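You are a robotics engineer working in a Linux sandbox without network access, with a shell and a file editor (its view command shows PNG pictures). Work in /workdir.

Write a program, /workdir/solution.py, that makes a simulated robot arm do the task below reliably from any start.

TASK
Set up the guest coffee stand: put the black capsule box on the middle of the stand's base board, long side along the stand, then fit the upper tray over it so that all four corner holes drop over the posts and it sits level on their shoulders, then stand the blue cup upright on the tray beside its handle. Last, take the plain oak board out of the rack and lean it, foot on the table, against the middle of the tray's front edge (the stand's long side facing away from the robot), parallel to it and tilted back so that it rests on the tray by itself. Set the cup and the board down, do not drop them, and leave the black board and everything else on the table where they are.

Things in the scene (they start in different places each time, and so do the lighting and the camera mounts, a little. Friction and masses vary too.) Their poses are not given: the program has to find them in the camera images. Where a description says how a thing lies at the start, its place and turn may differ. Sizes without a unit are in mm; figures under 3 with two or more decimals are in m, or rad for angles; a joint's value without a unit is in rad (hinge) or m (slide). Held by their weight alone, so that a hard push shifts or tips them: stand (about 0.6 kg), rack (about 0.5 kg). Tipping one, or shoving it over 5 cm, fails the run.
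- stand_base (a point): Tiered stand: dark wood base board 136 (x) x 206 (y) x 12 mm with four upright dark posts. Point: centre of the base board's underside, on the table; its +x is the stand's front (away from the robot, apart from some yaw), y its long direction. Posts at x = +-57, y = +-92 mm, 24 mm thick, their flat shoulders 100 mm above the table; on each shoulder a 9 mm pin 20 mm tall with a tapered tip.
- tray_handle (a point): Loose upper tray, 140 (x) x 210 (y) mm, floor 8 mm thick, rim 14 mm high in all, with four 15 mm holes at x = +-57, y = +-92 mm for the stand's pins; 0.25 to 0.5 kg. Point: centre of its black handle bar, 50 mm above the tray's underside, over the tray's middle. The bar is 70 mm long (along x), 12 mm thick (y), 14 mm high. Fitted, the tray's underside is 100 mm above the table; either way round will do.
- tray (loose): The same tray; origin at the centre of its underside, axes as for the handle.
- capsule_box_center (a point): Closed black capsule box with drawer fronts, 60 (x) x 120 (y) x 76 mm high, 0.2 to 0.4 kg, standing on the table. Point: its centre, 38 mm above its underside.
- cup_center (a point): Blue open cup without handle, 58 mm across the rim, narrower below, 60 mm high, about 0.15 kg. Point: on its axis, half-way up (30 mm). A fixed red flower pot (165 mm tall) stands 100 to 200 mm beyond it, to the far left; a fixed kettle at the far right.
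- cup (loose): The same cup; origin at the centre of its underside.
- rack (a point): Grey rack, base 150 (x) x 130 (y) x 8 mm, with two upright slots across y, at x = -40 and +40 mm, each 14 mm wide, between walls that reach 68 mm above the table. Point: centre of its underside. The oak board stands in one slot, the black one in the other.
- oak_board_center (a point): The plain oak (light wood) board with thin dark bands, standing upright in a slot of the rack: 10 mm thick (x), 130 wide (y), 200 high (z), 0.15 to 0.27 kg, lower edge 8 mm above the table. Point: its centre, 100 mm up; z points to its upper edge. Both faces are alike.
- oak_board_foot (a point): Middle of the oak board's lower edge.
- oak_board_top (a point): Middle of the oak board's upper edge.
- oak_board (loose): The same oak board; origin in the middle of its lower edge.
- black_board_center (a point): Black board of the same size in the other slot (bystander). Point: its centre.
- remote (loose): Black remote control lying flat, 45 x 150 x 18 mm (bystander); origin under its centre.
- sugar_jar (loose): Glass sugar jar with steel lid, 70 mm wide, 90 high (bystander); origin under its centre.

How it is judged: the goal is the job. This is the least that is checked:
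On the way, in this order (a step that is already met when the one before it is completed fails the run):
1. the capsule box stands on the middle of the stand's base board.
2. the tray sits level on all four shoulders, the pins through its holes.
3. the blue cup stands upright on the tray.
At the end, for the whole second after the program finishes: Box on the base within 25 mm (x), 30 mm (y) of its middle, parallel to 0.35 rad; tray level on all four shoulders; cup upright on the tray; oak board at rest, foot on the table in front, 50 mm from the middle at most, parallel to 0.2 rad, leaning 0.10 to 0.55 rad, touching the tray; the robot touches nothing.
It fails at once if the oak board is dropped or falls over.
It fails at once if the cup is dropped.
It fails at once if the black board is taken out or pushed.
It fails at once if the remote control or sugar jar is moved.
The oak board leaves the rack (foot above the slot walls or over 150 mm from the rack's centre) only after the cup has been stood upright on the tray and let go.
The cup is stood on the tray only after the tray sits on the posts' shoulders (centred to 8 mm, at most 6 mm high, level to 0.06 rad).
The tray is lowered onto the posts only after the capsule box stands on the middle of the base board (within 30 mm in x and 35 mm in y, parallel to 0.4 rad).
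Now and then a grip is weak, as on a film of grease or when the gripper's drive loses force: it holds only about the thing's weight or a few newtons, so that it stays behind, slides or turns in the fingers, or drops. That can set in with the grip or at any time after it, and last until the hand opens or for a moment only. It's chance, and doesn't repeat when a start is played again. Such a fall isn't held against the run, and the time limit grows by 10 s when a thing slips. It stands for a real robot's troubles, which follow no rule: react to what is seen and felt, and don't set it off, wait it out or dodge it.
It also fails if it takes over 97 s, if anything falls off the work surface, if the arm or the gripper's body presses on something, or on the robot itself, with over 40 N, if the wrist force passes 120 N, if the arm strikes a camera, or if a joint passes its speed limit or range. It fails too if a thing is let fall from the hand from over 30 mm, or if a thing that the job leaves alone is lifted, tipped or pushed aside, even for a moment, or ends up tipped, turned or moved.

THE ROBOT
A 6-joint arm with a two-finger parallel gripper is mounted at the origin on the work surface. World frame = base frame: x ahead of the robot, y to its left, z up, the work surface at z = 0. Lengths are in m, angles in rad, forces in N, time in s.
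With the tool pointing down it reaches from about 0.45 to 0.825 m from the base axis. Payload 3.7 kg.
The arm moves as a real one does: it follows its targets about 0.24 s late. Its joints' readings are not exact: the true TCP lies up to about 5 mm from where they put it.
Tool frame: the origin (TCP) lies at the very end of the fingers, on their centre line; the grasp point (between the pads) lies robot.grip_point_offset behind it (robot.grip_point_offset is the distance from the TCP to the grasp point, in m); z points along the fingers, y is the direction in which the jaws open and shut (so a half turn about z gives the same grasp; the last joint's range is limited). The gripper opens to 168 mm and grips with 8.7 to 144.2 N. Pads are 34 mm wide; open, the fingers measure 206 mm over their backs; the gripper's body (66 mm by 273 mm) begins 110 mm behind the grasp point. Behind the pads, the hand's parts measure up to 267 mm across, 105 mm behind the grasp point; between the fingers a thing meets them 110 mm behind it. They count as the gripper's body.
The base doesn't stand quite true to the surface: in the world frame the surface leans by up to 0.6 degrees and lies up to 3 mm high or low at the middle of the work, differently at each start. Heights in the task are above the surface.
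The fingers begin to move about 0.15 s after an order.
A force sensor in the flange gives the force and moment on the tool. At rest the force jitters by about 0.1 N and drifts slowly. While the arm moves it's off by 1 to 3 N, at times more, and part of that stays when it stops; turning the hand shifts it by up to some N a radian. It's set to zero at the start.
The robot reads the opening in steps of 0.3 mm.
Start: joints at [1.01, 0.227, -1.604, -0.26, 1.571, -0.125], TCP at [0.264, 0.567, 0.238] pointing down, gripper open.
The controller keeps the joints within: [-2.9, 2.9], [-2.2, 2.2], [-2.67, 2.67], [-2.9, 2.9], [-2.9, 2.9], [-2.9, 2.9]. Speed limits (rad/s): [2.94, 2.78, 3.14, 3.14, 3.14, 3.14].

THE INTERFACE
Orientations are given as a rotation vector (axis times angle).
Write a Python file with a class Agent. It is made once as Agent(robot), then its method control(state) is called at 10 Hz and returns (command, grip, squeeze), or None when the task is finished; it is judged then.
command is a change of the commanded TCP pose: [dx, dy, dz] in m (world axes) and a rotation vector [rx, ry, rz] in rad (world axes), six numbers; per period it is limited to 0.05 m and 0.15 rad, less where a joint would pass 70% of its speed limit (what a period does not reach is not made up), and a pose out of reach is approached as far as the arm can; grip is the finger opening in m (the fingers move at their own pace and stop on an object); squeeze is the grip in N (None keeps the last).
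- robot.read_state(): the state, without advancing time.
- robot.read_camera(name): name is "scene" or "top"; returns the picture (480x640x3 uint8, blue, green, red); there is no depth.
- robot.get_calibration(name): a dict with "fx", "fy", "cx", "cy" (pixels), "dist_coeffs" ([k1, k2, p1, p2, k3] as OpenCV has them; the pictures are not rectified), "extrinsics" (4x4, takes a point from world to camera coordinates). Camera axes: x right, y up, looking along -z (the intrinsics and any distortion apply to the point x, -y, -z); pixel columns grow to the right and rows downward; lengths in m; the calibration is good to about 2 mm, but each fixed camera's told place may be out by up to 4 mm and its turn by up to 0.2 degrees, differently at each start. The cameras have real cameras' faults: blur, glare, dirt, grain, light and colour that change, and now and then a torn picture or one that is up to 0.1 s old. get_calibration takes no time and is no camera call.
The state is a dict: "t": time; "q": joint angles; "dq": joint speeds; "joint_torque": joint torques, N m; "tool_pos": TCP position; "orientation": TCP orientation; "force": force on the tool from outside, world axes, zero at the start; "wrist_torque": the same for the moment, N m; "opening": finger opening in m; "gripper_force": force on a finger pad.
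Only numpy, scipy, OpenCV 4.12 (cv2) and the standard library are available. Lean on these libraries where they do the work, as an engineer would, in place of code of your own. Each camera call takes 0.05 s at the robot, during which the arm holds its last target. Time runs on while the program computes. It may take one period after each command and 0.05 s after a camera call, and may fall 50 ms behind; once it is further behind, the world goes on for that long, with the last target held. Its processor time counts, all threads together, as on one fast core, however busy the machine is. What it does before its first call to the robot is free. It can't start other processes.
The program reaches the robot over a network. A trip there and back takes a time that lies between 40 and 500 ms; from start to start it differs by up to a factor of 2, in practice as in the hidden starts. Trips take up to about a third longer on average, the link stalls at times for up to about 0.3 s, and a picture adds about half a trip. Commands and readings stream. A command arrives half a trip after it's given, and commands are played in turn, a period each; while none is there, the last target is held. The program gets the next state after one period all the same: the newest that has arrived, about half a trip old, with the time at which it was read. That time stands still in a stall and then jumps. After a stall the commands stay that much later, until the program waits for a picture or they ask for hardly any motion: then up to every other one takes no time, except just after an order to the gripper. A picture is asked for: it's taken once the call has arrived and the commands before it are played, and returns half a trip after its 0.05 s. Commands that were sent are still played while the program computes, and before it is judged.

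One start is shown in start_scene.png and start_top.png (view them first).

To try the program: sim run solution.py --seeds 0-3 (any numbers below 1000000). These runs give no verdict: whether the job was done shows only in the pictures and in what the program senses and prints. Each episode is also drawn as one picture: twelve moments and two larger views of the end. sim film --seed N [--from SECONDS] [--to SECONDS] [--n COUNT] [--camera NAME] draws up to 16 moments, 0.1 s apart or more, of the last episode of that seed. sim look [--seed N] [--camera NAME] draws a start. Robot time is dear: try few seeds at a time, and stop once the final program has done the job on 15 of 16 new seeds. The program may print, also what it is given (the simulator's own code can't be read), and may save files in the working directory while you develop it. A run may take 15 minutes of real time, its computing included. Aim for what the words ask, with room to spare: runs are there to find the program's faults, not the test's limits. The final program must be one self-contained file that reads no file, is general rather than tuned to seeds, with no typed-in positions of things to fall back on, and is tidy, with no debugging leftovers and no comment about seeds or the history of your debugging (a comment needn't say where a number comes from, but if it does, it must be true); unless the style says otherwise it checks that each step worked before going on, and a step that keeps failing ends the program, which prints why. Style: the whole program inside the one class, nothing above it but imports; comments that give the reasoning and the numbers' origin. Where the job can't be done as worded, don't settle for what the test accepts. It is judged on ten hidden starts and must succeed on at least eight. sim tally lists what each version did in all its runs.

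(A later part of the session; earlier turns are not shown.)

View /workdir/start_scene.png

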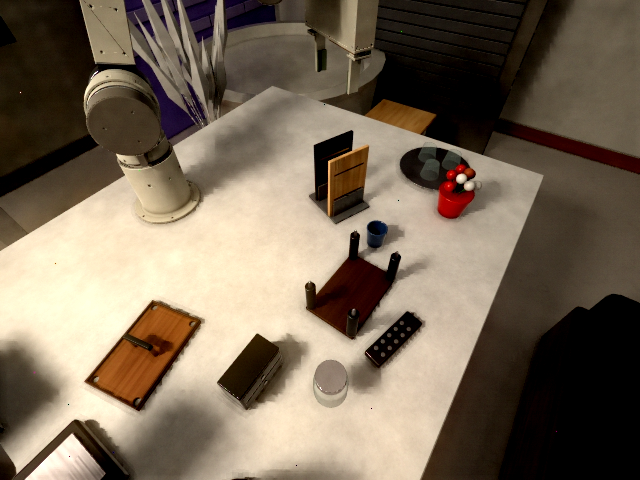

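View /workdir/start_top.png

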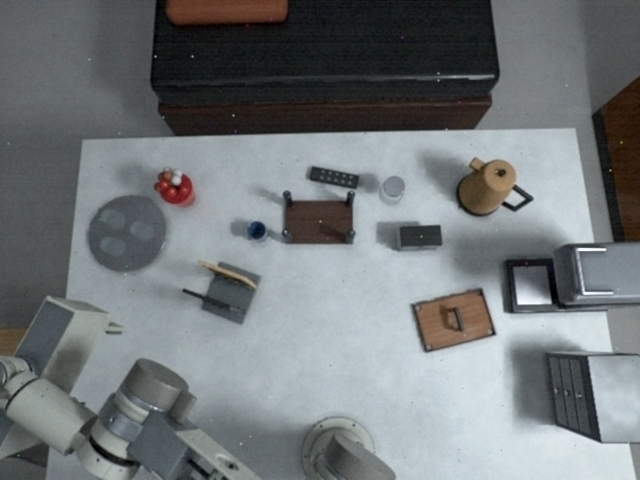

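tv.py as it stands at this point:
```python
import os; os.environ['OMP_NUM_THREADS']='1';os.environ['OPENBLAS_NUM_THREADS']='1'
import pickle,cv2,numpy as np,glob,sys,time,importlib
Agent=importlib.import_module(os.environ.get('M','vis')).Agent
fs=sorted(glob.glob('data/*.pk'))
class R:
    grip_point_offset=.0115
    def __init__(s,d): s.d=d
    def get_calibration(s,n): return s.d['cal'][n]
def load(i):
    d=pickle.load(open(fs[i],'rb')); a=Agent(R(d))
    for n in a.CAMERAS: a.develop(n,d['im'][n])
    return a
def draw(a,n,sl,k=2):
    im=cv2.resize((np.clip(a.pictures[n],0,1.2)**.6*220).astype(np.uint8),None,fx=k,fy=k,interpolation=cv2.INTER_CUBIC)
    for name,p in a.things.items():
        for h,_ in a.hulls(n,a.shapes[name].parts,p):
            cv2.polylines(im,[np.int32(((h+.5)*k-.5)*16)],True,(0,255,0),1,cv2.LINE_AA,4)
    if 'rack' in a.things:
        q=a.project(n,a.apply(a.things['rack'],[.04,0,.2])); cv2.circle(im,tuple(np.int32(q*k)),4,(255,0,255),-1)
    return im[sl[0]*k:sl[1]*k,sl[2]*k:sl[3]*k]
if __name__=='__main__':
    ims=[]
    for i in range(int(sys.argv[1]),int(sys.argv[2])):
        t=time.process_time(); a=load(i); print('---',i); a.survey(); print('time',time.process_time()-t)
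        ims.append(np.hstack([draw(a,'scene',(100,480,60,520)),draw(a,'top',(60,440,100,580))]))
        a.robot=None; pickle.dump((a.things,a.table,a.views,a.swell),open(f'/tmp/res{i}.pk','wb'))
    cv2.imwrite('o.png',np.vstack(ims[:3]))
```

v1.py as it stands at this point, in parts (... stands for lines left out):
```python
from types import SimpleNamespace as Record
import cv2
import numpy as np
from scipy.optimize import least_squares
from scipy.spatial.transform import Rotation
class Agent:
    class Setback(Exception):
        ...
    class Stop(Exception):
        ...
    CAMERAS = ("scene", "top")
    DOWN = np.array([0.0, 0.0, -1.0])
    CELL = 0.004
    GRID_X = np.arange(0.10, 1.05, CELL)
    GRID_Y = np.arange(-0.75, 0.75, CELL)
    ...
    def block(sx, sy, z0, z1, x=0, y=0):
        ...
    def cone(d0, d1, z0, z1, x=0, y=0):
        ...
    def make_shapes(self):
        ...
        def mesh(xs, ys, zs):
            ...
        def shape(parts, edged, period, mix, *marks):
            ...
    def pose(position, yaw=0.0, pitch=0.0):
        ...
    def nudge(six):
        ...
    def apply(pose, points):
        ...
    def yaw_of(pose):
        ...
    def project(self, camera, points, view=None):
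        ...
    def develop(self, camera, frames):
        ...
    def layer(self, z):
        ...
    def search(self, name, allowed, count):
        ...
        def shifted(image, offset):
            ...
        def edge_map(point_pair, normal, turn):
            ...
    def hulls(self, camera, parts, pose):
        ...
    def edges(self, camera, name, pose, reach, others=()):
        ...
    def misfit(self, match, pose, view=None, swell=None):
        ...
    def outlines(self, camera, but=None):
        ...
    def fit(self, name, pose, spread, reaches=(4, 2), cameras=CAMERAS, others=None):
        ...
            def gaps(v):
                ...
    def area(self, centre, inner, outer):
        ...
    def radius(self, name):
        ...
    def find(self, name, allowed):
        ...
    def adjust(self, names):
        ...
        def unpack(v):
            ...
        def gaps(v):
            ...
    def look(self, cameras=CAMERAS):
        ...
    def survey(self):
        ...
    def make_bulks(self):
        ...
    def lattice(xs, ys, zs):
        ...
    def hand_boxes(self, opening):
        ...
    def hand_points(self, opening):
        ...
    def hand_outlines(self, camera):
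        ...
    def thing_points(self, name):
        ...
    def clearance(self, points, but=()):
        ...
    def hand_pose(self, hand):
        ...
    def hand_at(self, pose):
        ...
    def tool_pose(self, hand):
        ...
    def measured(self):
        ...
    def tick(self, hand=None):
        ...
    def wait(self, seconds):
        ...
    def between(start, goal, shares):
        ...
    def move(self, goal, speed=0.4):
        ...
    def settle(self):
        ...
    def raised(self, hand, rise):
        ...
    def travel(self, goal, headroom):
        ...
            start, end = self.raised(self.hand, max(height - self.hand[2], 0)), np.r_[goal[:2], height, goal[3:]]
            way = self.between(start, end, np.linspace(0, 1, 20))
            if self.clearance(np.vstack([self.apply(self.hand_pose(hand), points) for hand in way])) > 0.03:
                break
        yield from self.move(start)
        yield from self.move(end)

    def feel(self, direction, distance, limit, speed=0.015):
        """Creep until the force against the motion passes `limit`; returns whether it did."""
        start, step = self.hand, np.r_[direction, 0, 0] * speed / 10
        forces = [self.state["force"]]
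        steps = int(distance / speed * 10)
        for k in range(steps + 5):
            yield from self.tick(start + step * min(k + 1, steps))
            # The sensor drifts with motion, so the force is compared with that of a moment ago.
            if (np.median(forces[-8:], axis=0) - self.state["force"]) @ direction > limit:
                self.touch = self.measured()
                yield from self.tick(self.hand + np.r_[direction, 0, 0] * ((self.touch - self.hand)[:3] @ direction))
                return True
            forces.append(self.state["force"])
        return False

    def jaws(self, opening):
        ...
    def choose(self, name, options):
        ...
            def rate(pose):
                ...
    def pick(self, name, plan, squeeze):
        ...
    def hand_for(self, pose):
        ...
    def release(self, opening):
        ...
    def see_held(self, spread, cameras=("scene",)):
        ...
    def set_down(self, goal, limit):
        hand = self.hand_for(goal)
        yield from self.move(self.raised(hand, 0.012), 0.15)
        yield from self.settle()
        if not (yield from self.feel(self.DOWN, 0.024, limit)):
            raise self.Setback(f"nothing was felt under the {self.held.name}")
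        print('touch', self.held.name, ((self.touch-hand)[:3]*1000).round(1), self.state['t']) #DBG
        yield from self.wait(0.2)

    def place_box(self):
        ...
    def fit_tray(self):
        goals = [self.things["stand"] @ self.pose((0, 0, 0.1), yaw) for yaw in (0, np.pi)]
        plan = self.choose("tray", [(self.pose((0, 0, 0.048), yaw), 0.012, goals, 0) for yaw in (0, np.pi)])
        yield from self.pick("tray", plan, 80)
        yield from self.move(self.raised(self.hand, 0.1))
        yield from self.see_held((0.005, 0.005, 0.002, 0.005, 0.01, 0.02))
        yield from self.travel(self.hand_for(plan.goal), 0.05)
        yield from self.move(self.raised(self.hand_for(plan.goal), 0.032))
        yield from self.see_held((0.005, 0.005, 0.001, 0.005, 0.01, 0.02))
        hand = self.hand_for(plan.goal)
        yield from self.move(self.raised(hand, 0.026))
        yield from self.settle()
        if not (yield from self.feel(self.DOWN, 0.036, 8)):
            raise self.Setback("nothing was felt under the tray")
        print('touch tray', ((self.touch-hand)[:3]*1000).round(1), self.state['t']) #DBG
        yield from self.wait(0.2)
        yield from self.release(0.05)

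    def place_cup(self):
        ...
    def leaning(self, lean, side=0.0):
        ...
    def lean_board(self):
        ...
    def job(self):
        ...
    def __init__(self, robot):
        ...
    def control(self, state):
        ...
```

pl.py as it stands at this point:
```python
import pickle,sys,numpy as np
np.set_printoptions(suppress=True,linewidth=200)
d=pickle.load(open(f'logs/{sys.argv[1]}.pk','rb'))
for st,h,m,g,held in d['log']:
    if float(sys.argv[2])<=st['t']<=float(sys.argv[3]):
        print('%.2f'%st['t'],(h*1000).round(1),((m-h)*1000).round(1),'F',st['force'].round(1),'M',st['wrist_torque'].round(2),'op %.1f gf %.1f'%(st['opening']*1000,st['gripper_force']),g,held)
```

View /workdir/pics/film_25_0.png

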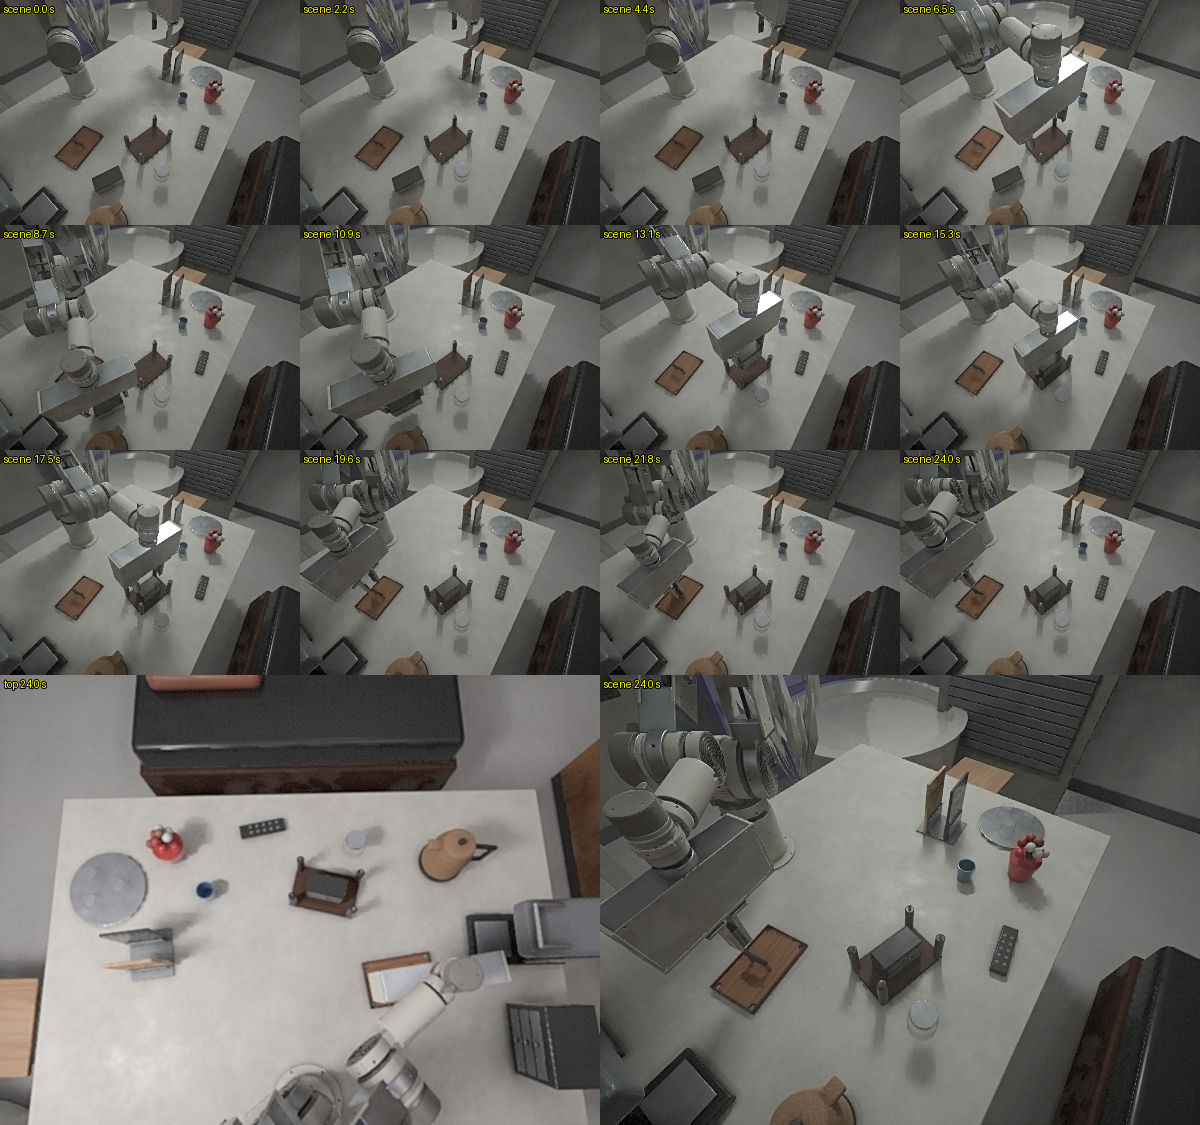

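```bash
cd /workdir; sed -i 's/limit, speed=0.015/limit, speed=0.008/; s/self.raised(hand, 0.012), 0.15/self.raised(hand, 0.008), 0.15/; s/self.DOWN, 0.024, limit/self.DOWN, 0.018, limit/; s/self.DOWN, 0.036, 8/self.DOWN, 0.036, 6, 0.01/' v1.py; cat v1.py devtail.py > dev.py; sim run dev.py --seeds 0-2
```

```text
seed 0: ran (72.72 s, 1.23 s of it while the program computed)
  peaks (forces smoothed over 0.04 s; joint_speed as a share of its limit): {'wrist_N': 26.18, 'joint_speed': 0.47}
  printed:
    adj [3.3, -0.7, 0.0, -1.3, 1.4, 2.4, 1.3, 1.3, 0.4, -276.1, -1.2, 1.0, 0.3, 1.3, 0.5, -0.5, -259.0]
    adj [2.8, 4.4, 2.9, -1.0, 1.0, 3.0, 2.6, 1.6, -0.2, -329.2, -1.4, 0.1, -0.2, 1.8, 0.5, -0.3, -317.4]
    box choose 0.0217 [ 0.59  -0.329  0.057 -0.464  0.005] [ 0.617 -0.072  0.07  -0.243  0.004]
    touch box [0.6 0.3 0.8] 15.025
    place_box 16.4
    tray choose 0.0242 [ 0.337 -0.294  0.05   0.134  0.002] [ 0.618 -0.072  0.15  -0.243  0.004]
    held tray [ 0.2  2.1 -1.6] [-0.    -0.     0.007] 0.9950801
    held tray [-0.1 -4.9 -0.2] [-0.001  0.    -0.007] 0.9444444
    touch tray [0.6 0.3 0.8] 32.4333
    fit_tray 33.8333
    cup choose 0.0242 [ 0.618  0.298  0.05   1.452 -0.004] [ 0.626 -0.019  0.157  1.328 -0.004]
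    touch cup [0.3 0.4 0.3] 44.425
    place_cup 45.8333
    held board [-3.3 -2.5 -3.7] [0.011 0.031 0.031] 0.96
    held board [-1.3  0.5  0.1] [0.    0.012 0.006] 0.5084838
    touch board [ 0.9  0.2 -3.5] 64.4833
    lean_board 66.9833
    key 47285 end 70.2833
seed 1: ran (67.93 s, 2.08 s of it while the program computed)
  peaks (forces smoothed over 0.04 s; joint_speed as a share of its limit): {'wrist_N': 32.79, 'joint_speed': 0.58}
  printed:
    adj [-1.2, -0.8, 7.1, -0.3, -1.2, 0.9, -1.5, 0.5, -0.3, -301.9, -1.3, -0.9, -0.9, -1.7, 1.9, -0.2, -308.7]
    adj [-0.9, 2.3, 9.2, 0.7, -1.8, 0.9, -1.2, 1.1, -1.4, -403.5, -1.1, -1.8, 0.0, -1.0, 2.5, -0.3, -400.2]
    box choose 0.0158 [ 0.623 -0.349  0.054 -1.86  -0.3  ] [ 0.576  0.111  0.068 -1.345 -0.296]
    touch box [ 0.5  0.1 -1.6] 16.9667
    place_box 18.2583
    tray choose 0.0245 [ 0.479 -0.235  0.048 -0.053  0.009] [0.576 0.111 0.148 0.226 0.008]
    held tray [-1.8  3.1 -1.8] [-0.002 -0.001 -0.002] 0.87826085
    held tray [ 2.3 -0.1 -0.1] [0.    0.    0.007] 0.8682434
    touch tray [ 0.8  0.2 -2. ] 33.575
    fit_tray 34.975
    cup choose 0.0236 [ 0.542  0.383  0.047 -0.783  0.008] [ 0.56   0.161  0.154 -1.345  0.004]
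    touch cup [0.2 0.1 1. ] 44.025
    place_cup 45.325
    held board [-1.9  0.9  0.2] [-0.001  0.003  0.006] 0.93137777
    held board [ 0.  -0.3 -0.1] [ 0.    -0.     0.004] 0.5350017
    touch board [0.1 0.1 0.9] 60.7333
    lean_board 63.1417
    key 71961 end 65.7333
seed 2: ran (69.77 s, 2.99 s of it while the program computed)
  peaks (forces smoothed over 0.04 s; joint_speed as a share of its limit): {'wrist_N': 76.15, 'joint_speed': 0.52}
  printed:
    adj [0.1, 4.7, -1.8, -1.4, 0.7, -1.3, 0.6, -0.8, 0.8, -332.6, -0.0, 2.0, 0.2, 0.7, -0.6, 0.5, -257.9]
    adj [-0.3, 5.8, 1.1, -1.3, 0.2, -1.3, 1.1, -0.6, 0.5, -358.0, -0.2, 1.7, 0.2, 0.9, -0.7, 0.6, -329.1]
    box choose 0.0216 [ 0.6   -0.332  0.054 -0.503  0.004] [ 0.456  0.022  0.068 -0.201  0.002]
    touch box [ 0.7  0.1 -0.7] 16.5667
    place_box 17.8667
    tray choose 0.0247 [ 0.41  -0.335  0.046 -0.267  0.003] [ 0.456  0.022  0.148 -0.201  0.002]
    held tray [-0.3  2.6 -1.8] [ 0.001 -0.002  0.006] 0.9449261
    held tray [ 0.1 -2.7 -0.2] [-0.001 -0.001 -0.002] 0.984127
    touch tray [ 0.7  0.1 -1. ] 33.325
    fit_tray 34.825
    cup choose 0.0243 [ 0.632  0.186  0.047  1.303 -0.005] [ 0.462  0.075  0.154  1.37  -0.006]
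    touch cup [ 0.7  0.2 -0.7] 44.925
    place_cup 46.325
    held board [-4.2  2.1 -2.3] [0.004 0.002 0.014] 1.0
    held board [-1.   4.2  0.9] [-0.001  0.003 -0.003] 0.75958043
    touch board [ 0.3  0.1 -2.1] 62.5083
    lean_board 64.9083
    key 11300 end 67.6083
seed 0 drawn, picture: /workdir/pics/film_28_0.png
seed 1 drawn, picture: /workdir/pics/film_28_1.png
seed 2 drawn, picture: /workdir/pics/film_28_2.png
3 run
```

```bash
cd /workdir; cat > sh.py <<'E'
from tv import *
import sys
from types import SimpleNamespace as NS
def shot(d,i):
    a=Agent(R(d)); h=d['shots'][i]
    a.things,a.table,a.views,a.swell,a.hand,a.state=dict(h['things']),h['table'],h['views'],h['swell'],h['hand'],h['state']
    a.held=NS(**h['held']) if h['held'] else None
    for j in(i-1,i+1,i):
        if 0<=j<len(d['shots']) and d['shots'][j]['t']==h['t']: a.develop(d['shots'][j]['cam'],d['shots'][j]['frames'])
    return a,h
if __name__=='__main__':
    d=pickle.load(open(f'logs/{sys.argv[1]}.pk','rb')); ims=[]
    for i in range(2,len(d['shots'])):
        a,h=shot(d,i); n=h['cam']
        if a.held: a.things[a.held.name]=a.hand_pose(a.hand)@a.held.pose
        c=a.things[a.held.name if a.held else 'stand'][:3,3]; u,v=np.int32(a.project(n,c+(0,0,.05)))
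        u,v=np.clip(u,90,550),np.clip(v,90,390)
        a.things={k:p for k,p in a.things.items() if not a.held or k==a.held.name}
        im=draw(a,n,(v-90,v+90,u-90,u+90),3); cv2.putText(im,'%.1f'%h['t'],(5,20),0,.7,(0,0,255),2); ims.append(im)
    while len(ims)%4: ims.append(ims[0]*0)
    cv2.imwrite('o.png',np.vstack([np.hstack(ims[i:i+4]) for i in range(0,len(ims),4)]))
E
M=v1 python3 sh.py 47285; python3 - <<'E'
import pickle,numpy as np
for k in (47285,71961,11300):
    d=pickle.load(open(f'/workdir/logs/{k}.pk','rb'));L=d['log']
    F=np.array([l[0]['force'] for l in L]);t=np.array([l[0]['t'] for l in L])
    i=np.nonzero(np.linalg.norm(np.diff(F,axis=0),axis=1)>7)[0]; print(k,[(round(t[j+1],1),F[j+1].round().tolist()) for j in i])
E
```

View /workdir/o.png

View /workdir/pics/film_28_2.png

```text
47285 [(np.float64(14.9), [-1.0, -6.0, 8.0]), (np.float64(15.0), [-4.0, -5.0, 15.0]), (np.float64(15.3), [7.0, -7.0, 6.0]), (np.float64(21.6), [4.0, -3.0, -8.0]), (np.float64(32.3), [-2.0, -4.0, 8.0]), (np.float64(44.5), [-10.0, 2.0, 16.0]), (np.float64(44.7), [-2.0, 0.0, 9.0]), (np.float64(64.4), [2.0, -6.0, 11.0]), (np.float64(64.9), [5.0, -5.0, 6.0]), (np.float64(66.1), [4.0, -7.0, 2.0])]
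71961 [(np.float64(16.9), [-14.0, 5.0, 13.0]), (np.float64(17.0), [-19.0, 5.0, 23.0]), (np.float64(17.1), [-22.0, 6.0, 30.0]), (np.float64(17.2), [-10.0, 5.0, 12.0]), (np.float64(17.3), [-3.0, 4.0, 2.0]), (np.float64(33.5), [-11.0, -1.0, 13.0]), (np.float64(33.6), [-16.0, -1.0, 22.0]), (np.float64(33.8), [0.0, 1.0, 9.0]), (np.float64(44.0), [-12.0, 3.0, 12.0])]
11300 [(np.float64(16.5), [-9.0, -1.0, 14.0]), (np.float64(16.6), [-12.0, -1.0, 24.0]), (np.float64(16.7), [-16.0, -1.0, 34.0]), (np.float64(16.8), [1.0, -1.0, 14.0]), (np.float64(17.0), [1.0, -2.0, 2.0]), (np.float64(33.2), [-11.0, -0.0, 14.0]), (np.float64(33.3), [-23.0, -0.0, 33.0]), (np.float64(33.4), [-30.0, 1.0, 46.0]), (np.float64(33.5), [-35.0, 1.0, 57.0]), (np.float64(33.6), [-40.0, 1.0, 68.0]), (np.float64(33.7), [-21.0, 1.0, 38.0]), (np.float64(33.8), [3.0, -1.0, 5.0]), (np.float64(33.9), [-2.0, -1.0, -1.0]), (np.float64(44.8), [-7.0, 0.0, 12.0]), (np.float64(44.9), [-11.0, -0.0, 20.0]), (np.float64(45.0), [-15.0, -0.0, 27.0]), (np.float64(45.2), [-4.0, -0.0, 19.0]), (np.float64(45.3), [3.0, 0.0, 5.0])]
```

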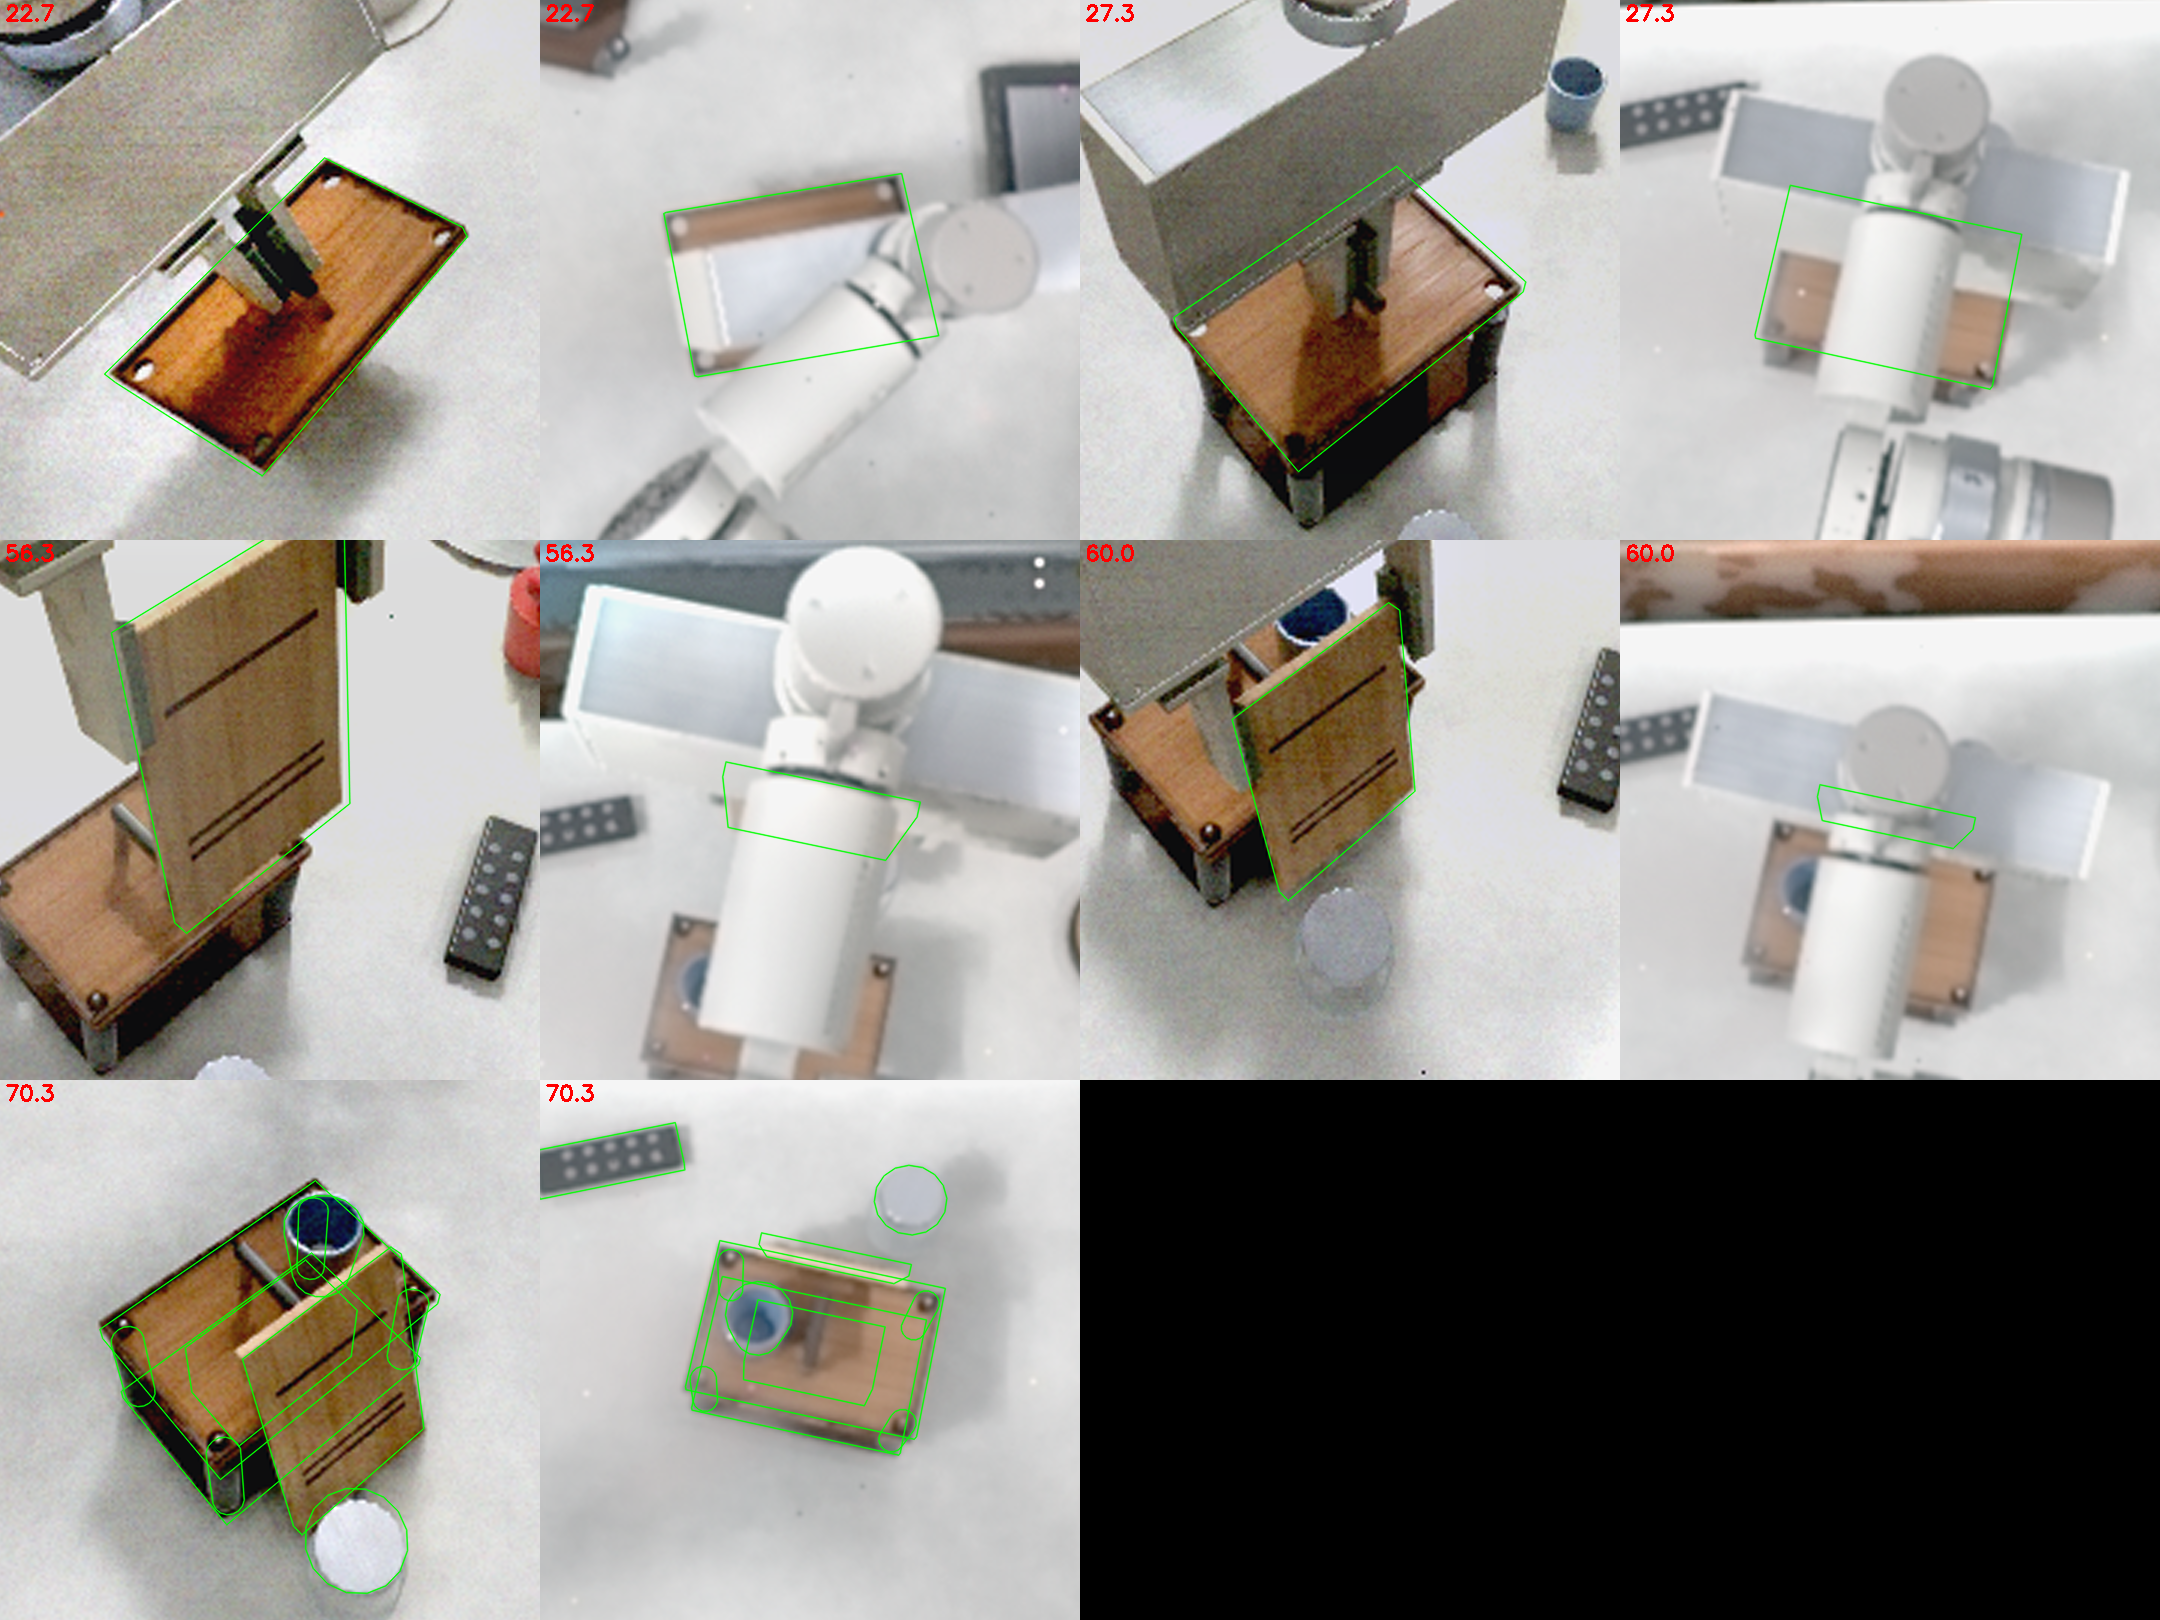

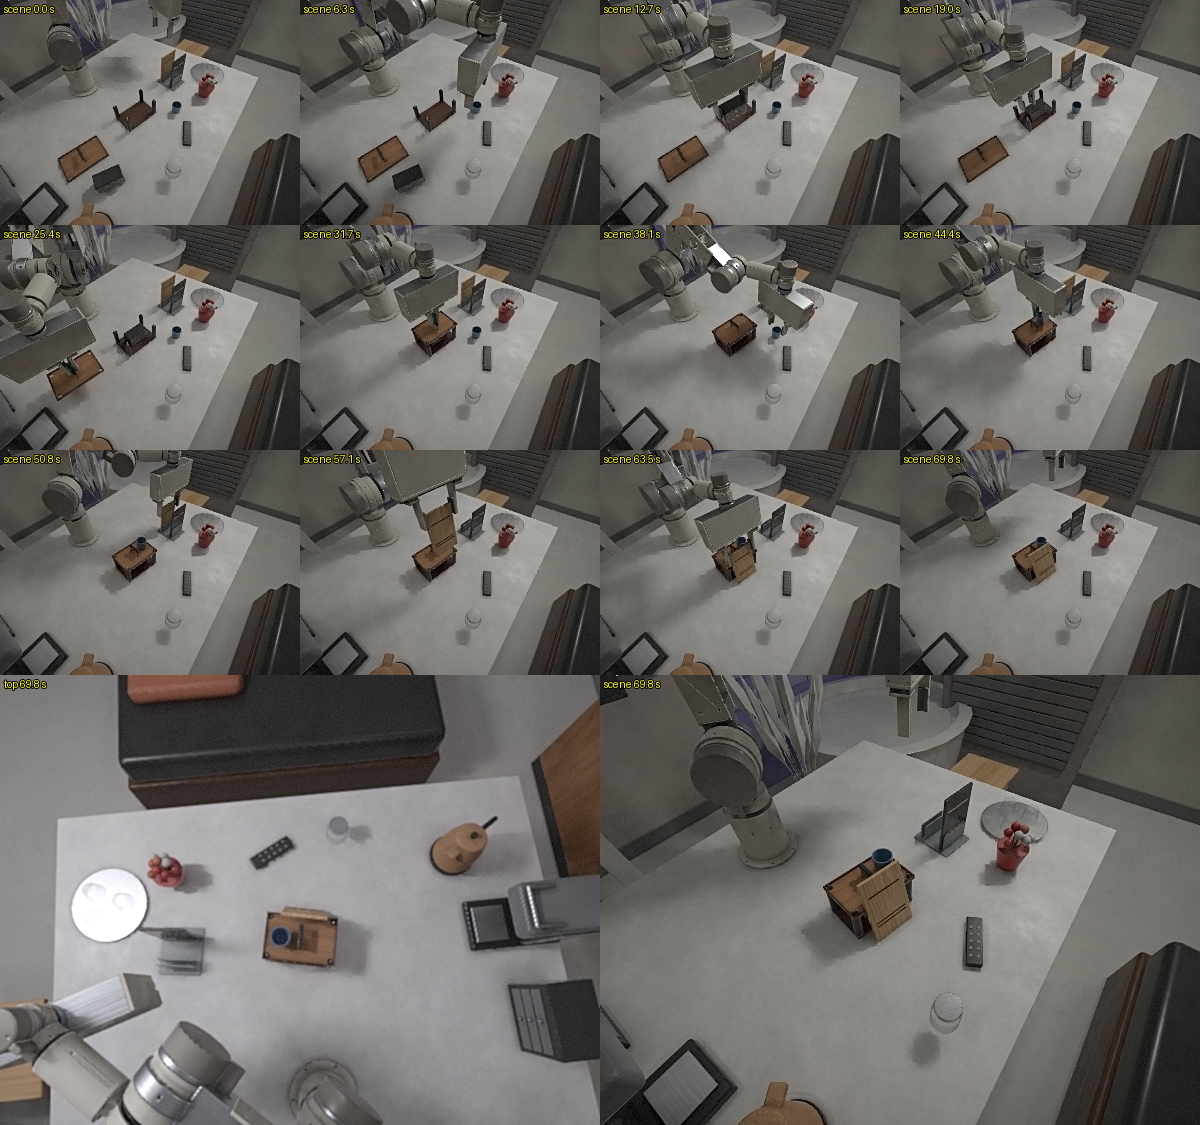

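```bash
cd /workdir; sim tally | tail -4; cat > rim.py <<'E'
from tv import *
# profile across tray rim (red channel), by side, in table coords
for cam in('scene','top'):
  out={}
  for i in range(24):
    a=load(i); a.things,a.table,a.views,a.swell=pickle.load(open(f'/tmp/res{i}.pk','rb'))
    T=a.things['tray']; eye=a.apply(np.linalg.inv(a.views[cam]@T),[0,0,0])
    for k,(n,h,l) in enumerate((((1,0),.07,.08),((-1,0),.07,.08),((0,1),.105,.045),((0,-1),.105,.045))):
        n=np.array(n);t=n[::-1]; z=.014 if eye[:2]@n>h else .008
        w=np.arange(-.002,.014,.00025)
        P=np.array([[np.r_[n*(h-x)+t*s,z] for x in w] for s in np.linspace(-l,l,15)])
        v=np.sqrt(cv2.remap(a.pictures[cam],np.float32(a.project(cam,a.apply(T,P))),None,1)@np.float32([0,.3,.7])).mean(0)
        g=v[8:]-v[:-8]; out.setdefault(k,[]).append((w[g.argmax()+4]*1000,g.max(),z))
  for k,v in out.items(): v=np.array(v); print(cam,k,np.median(v,0).round(3),v[:,0].std().round(2),v[:,1].min().round(3))
E
python3 rim.py; python3 - <<'E'
import pickle,numpy as np
from scipy.optimize import least_squares
Q=[];P=[];Z=[]
from scipy.spatial.transform import Rotation as R
for k in (47285,71961,11300):
    for l in pickle.load(open(f'/workdir/logs/{k}.pk','rb'))['log'][::3]: Q.append(l[0]['q']);P.append(l[0]['tool_pos']);Z.append(R.from_rotvec(l[0]['orientation']).as_matrix()[:,2])
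Q,P,Z=map(np.array,(Q,P,Z)); print(Q.min(0),Q.max(0))
c,s=np.cos(Q[:,0]),np.sin(Q[:,0]); loc=lambda V:np.c_[c*V[:,0]+s*V[:,1],-s*V[:,0]+c*V[:,1],V[:,2]]
p,z=loc(P),loc(Z); a1=Q[:,1];a2=a1-Q[:,2];a3=a2+Q[:,3];o=0*a1
A=np.stack([np.c_[o,o,o+1],np.c_[o,o+1,o],np.c_[o+1,o,o]]+[np.c_[np.sin(a),o,np.cos(a)] for a in(a1,a2,a3)]+[z],-1).reshape(-1,7)
x,*_=np.linalg.lstsq(A,p.ravel(),rcond=None);print(x.round(4),np.abs(A@x-p.ravel()).max())
E
```

```text
version 2, grab.py: 20 runs, on seeds 4-23; peak wrist force 0 N, highest fall 0 mm, largest shift of a thing to be left alone 0 mm
version 3, dev.py: 1 runs, on seeds 0; peak wrist force 42 N, highest fall 0 mm, largest shift of a thing to be left alone 0 mm
version 4, dev.py: 3 runs, on seeds 0-2; peak wrist force 76 N, highest fall 0 mm, largest shift of a thing to be left alone 0 mm
The program as it stands hasn't run.
scene 0 [3.625 0.151 0.014] 1.87 0.073
scene 1 [3.75  0.178 0.008] 1.02 0.082
scene 2 [4.125 0.128 0.008] 1.45 0.081
scene 3 [4.25  0.142 0.008] 1.3 0.062
top 0 [6.    0.039 0.008] 0.88 0.018
top 1 [5.75  0.047 0.008] 0.77 0.024
top 2 [5.    0.051 0.014] 0.75 0.01
top 3 [5.    0.059 0.008] 0.58 0.016
[-0.89135139 -0.30055302 -2.48015959 -1.17034612  1.27307709 -1.4857468 ] [ 1.00990784  0.75871262 -1.12258728  0.2656994   1.61361305  1.55165065]
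[0.3096 0.078  0.     0.3346 0.3257 0.2302 0.3134] 1.3322676295501878e-15
```

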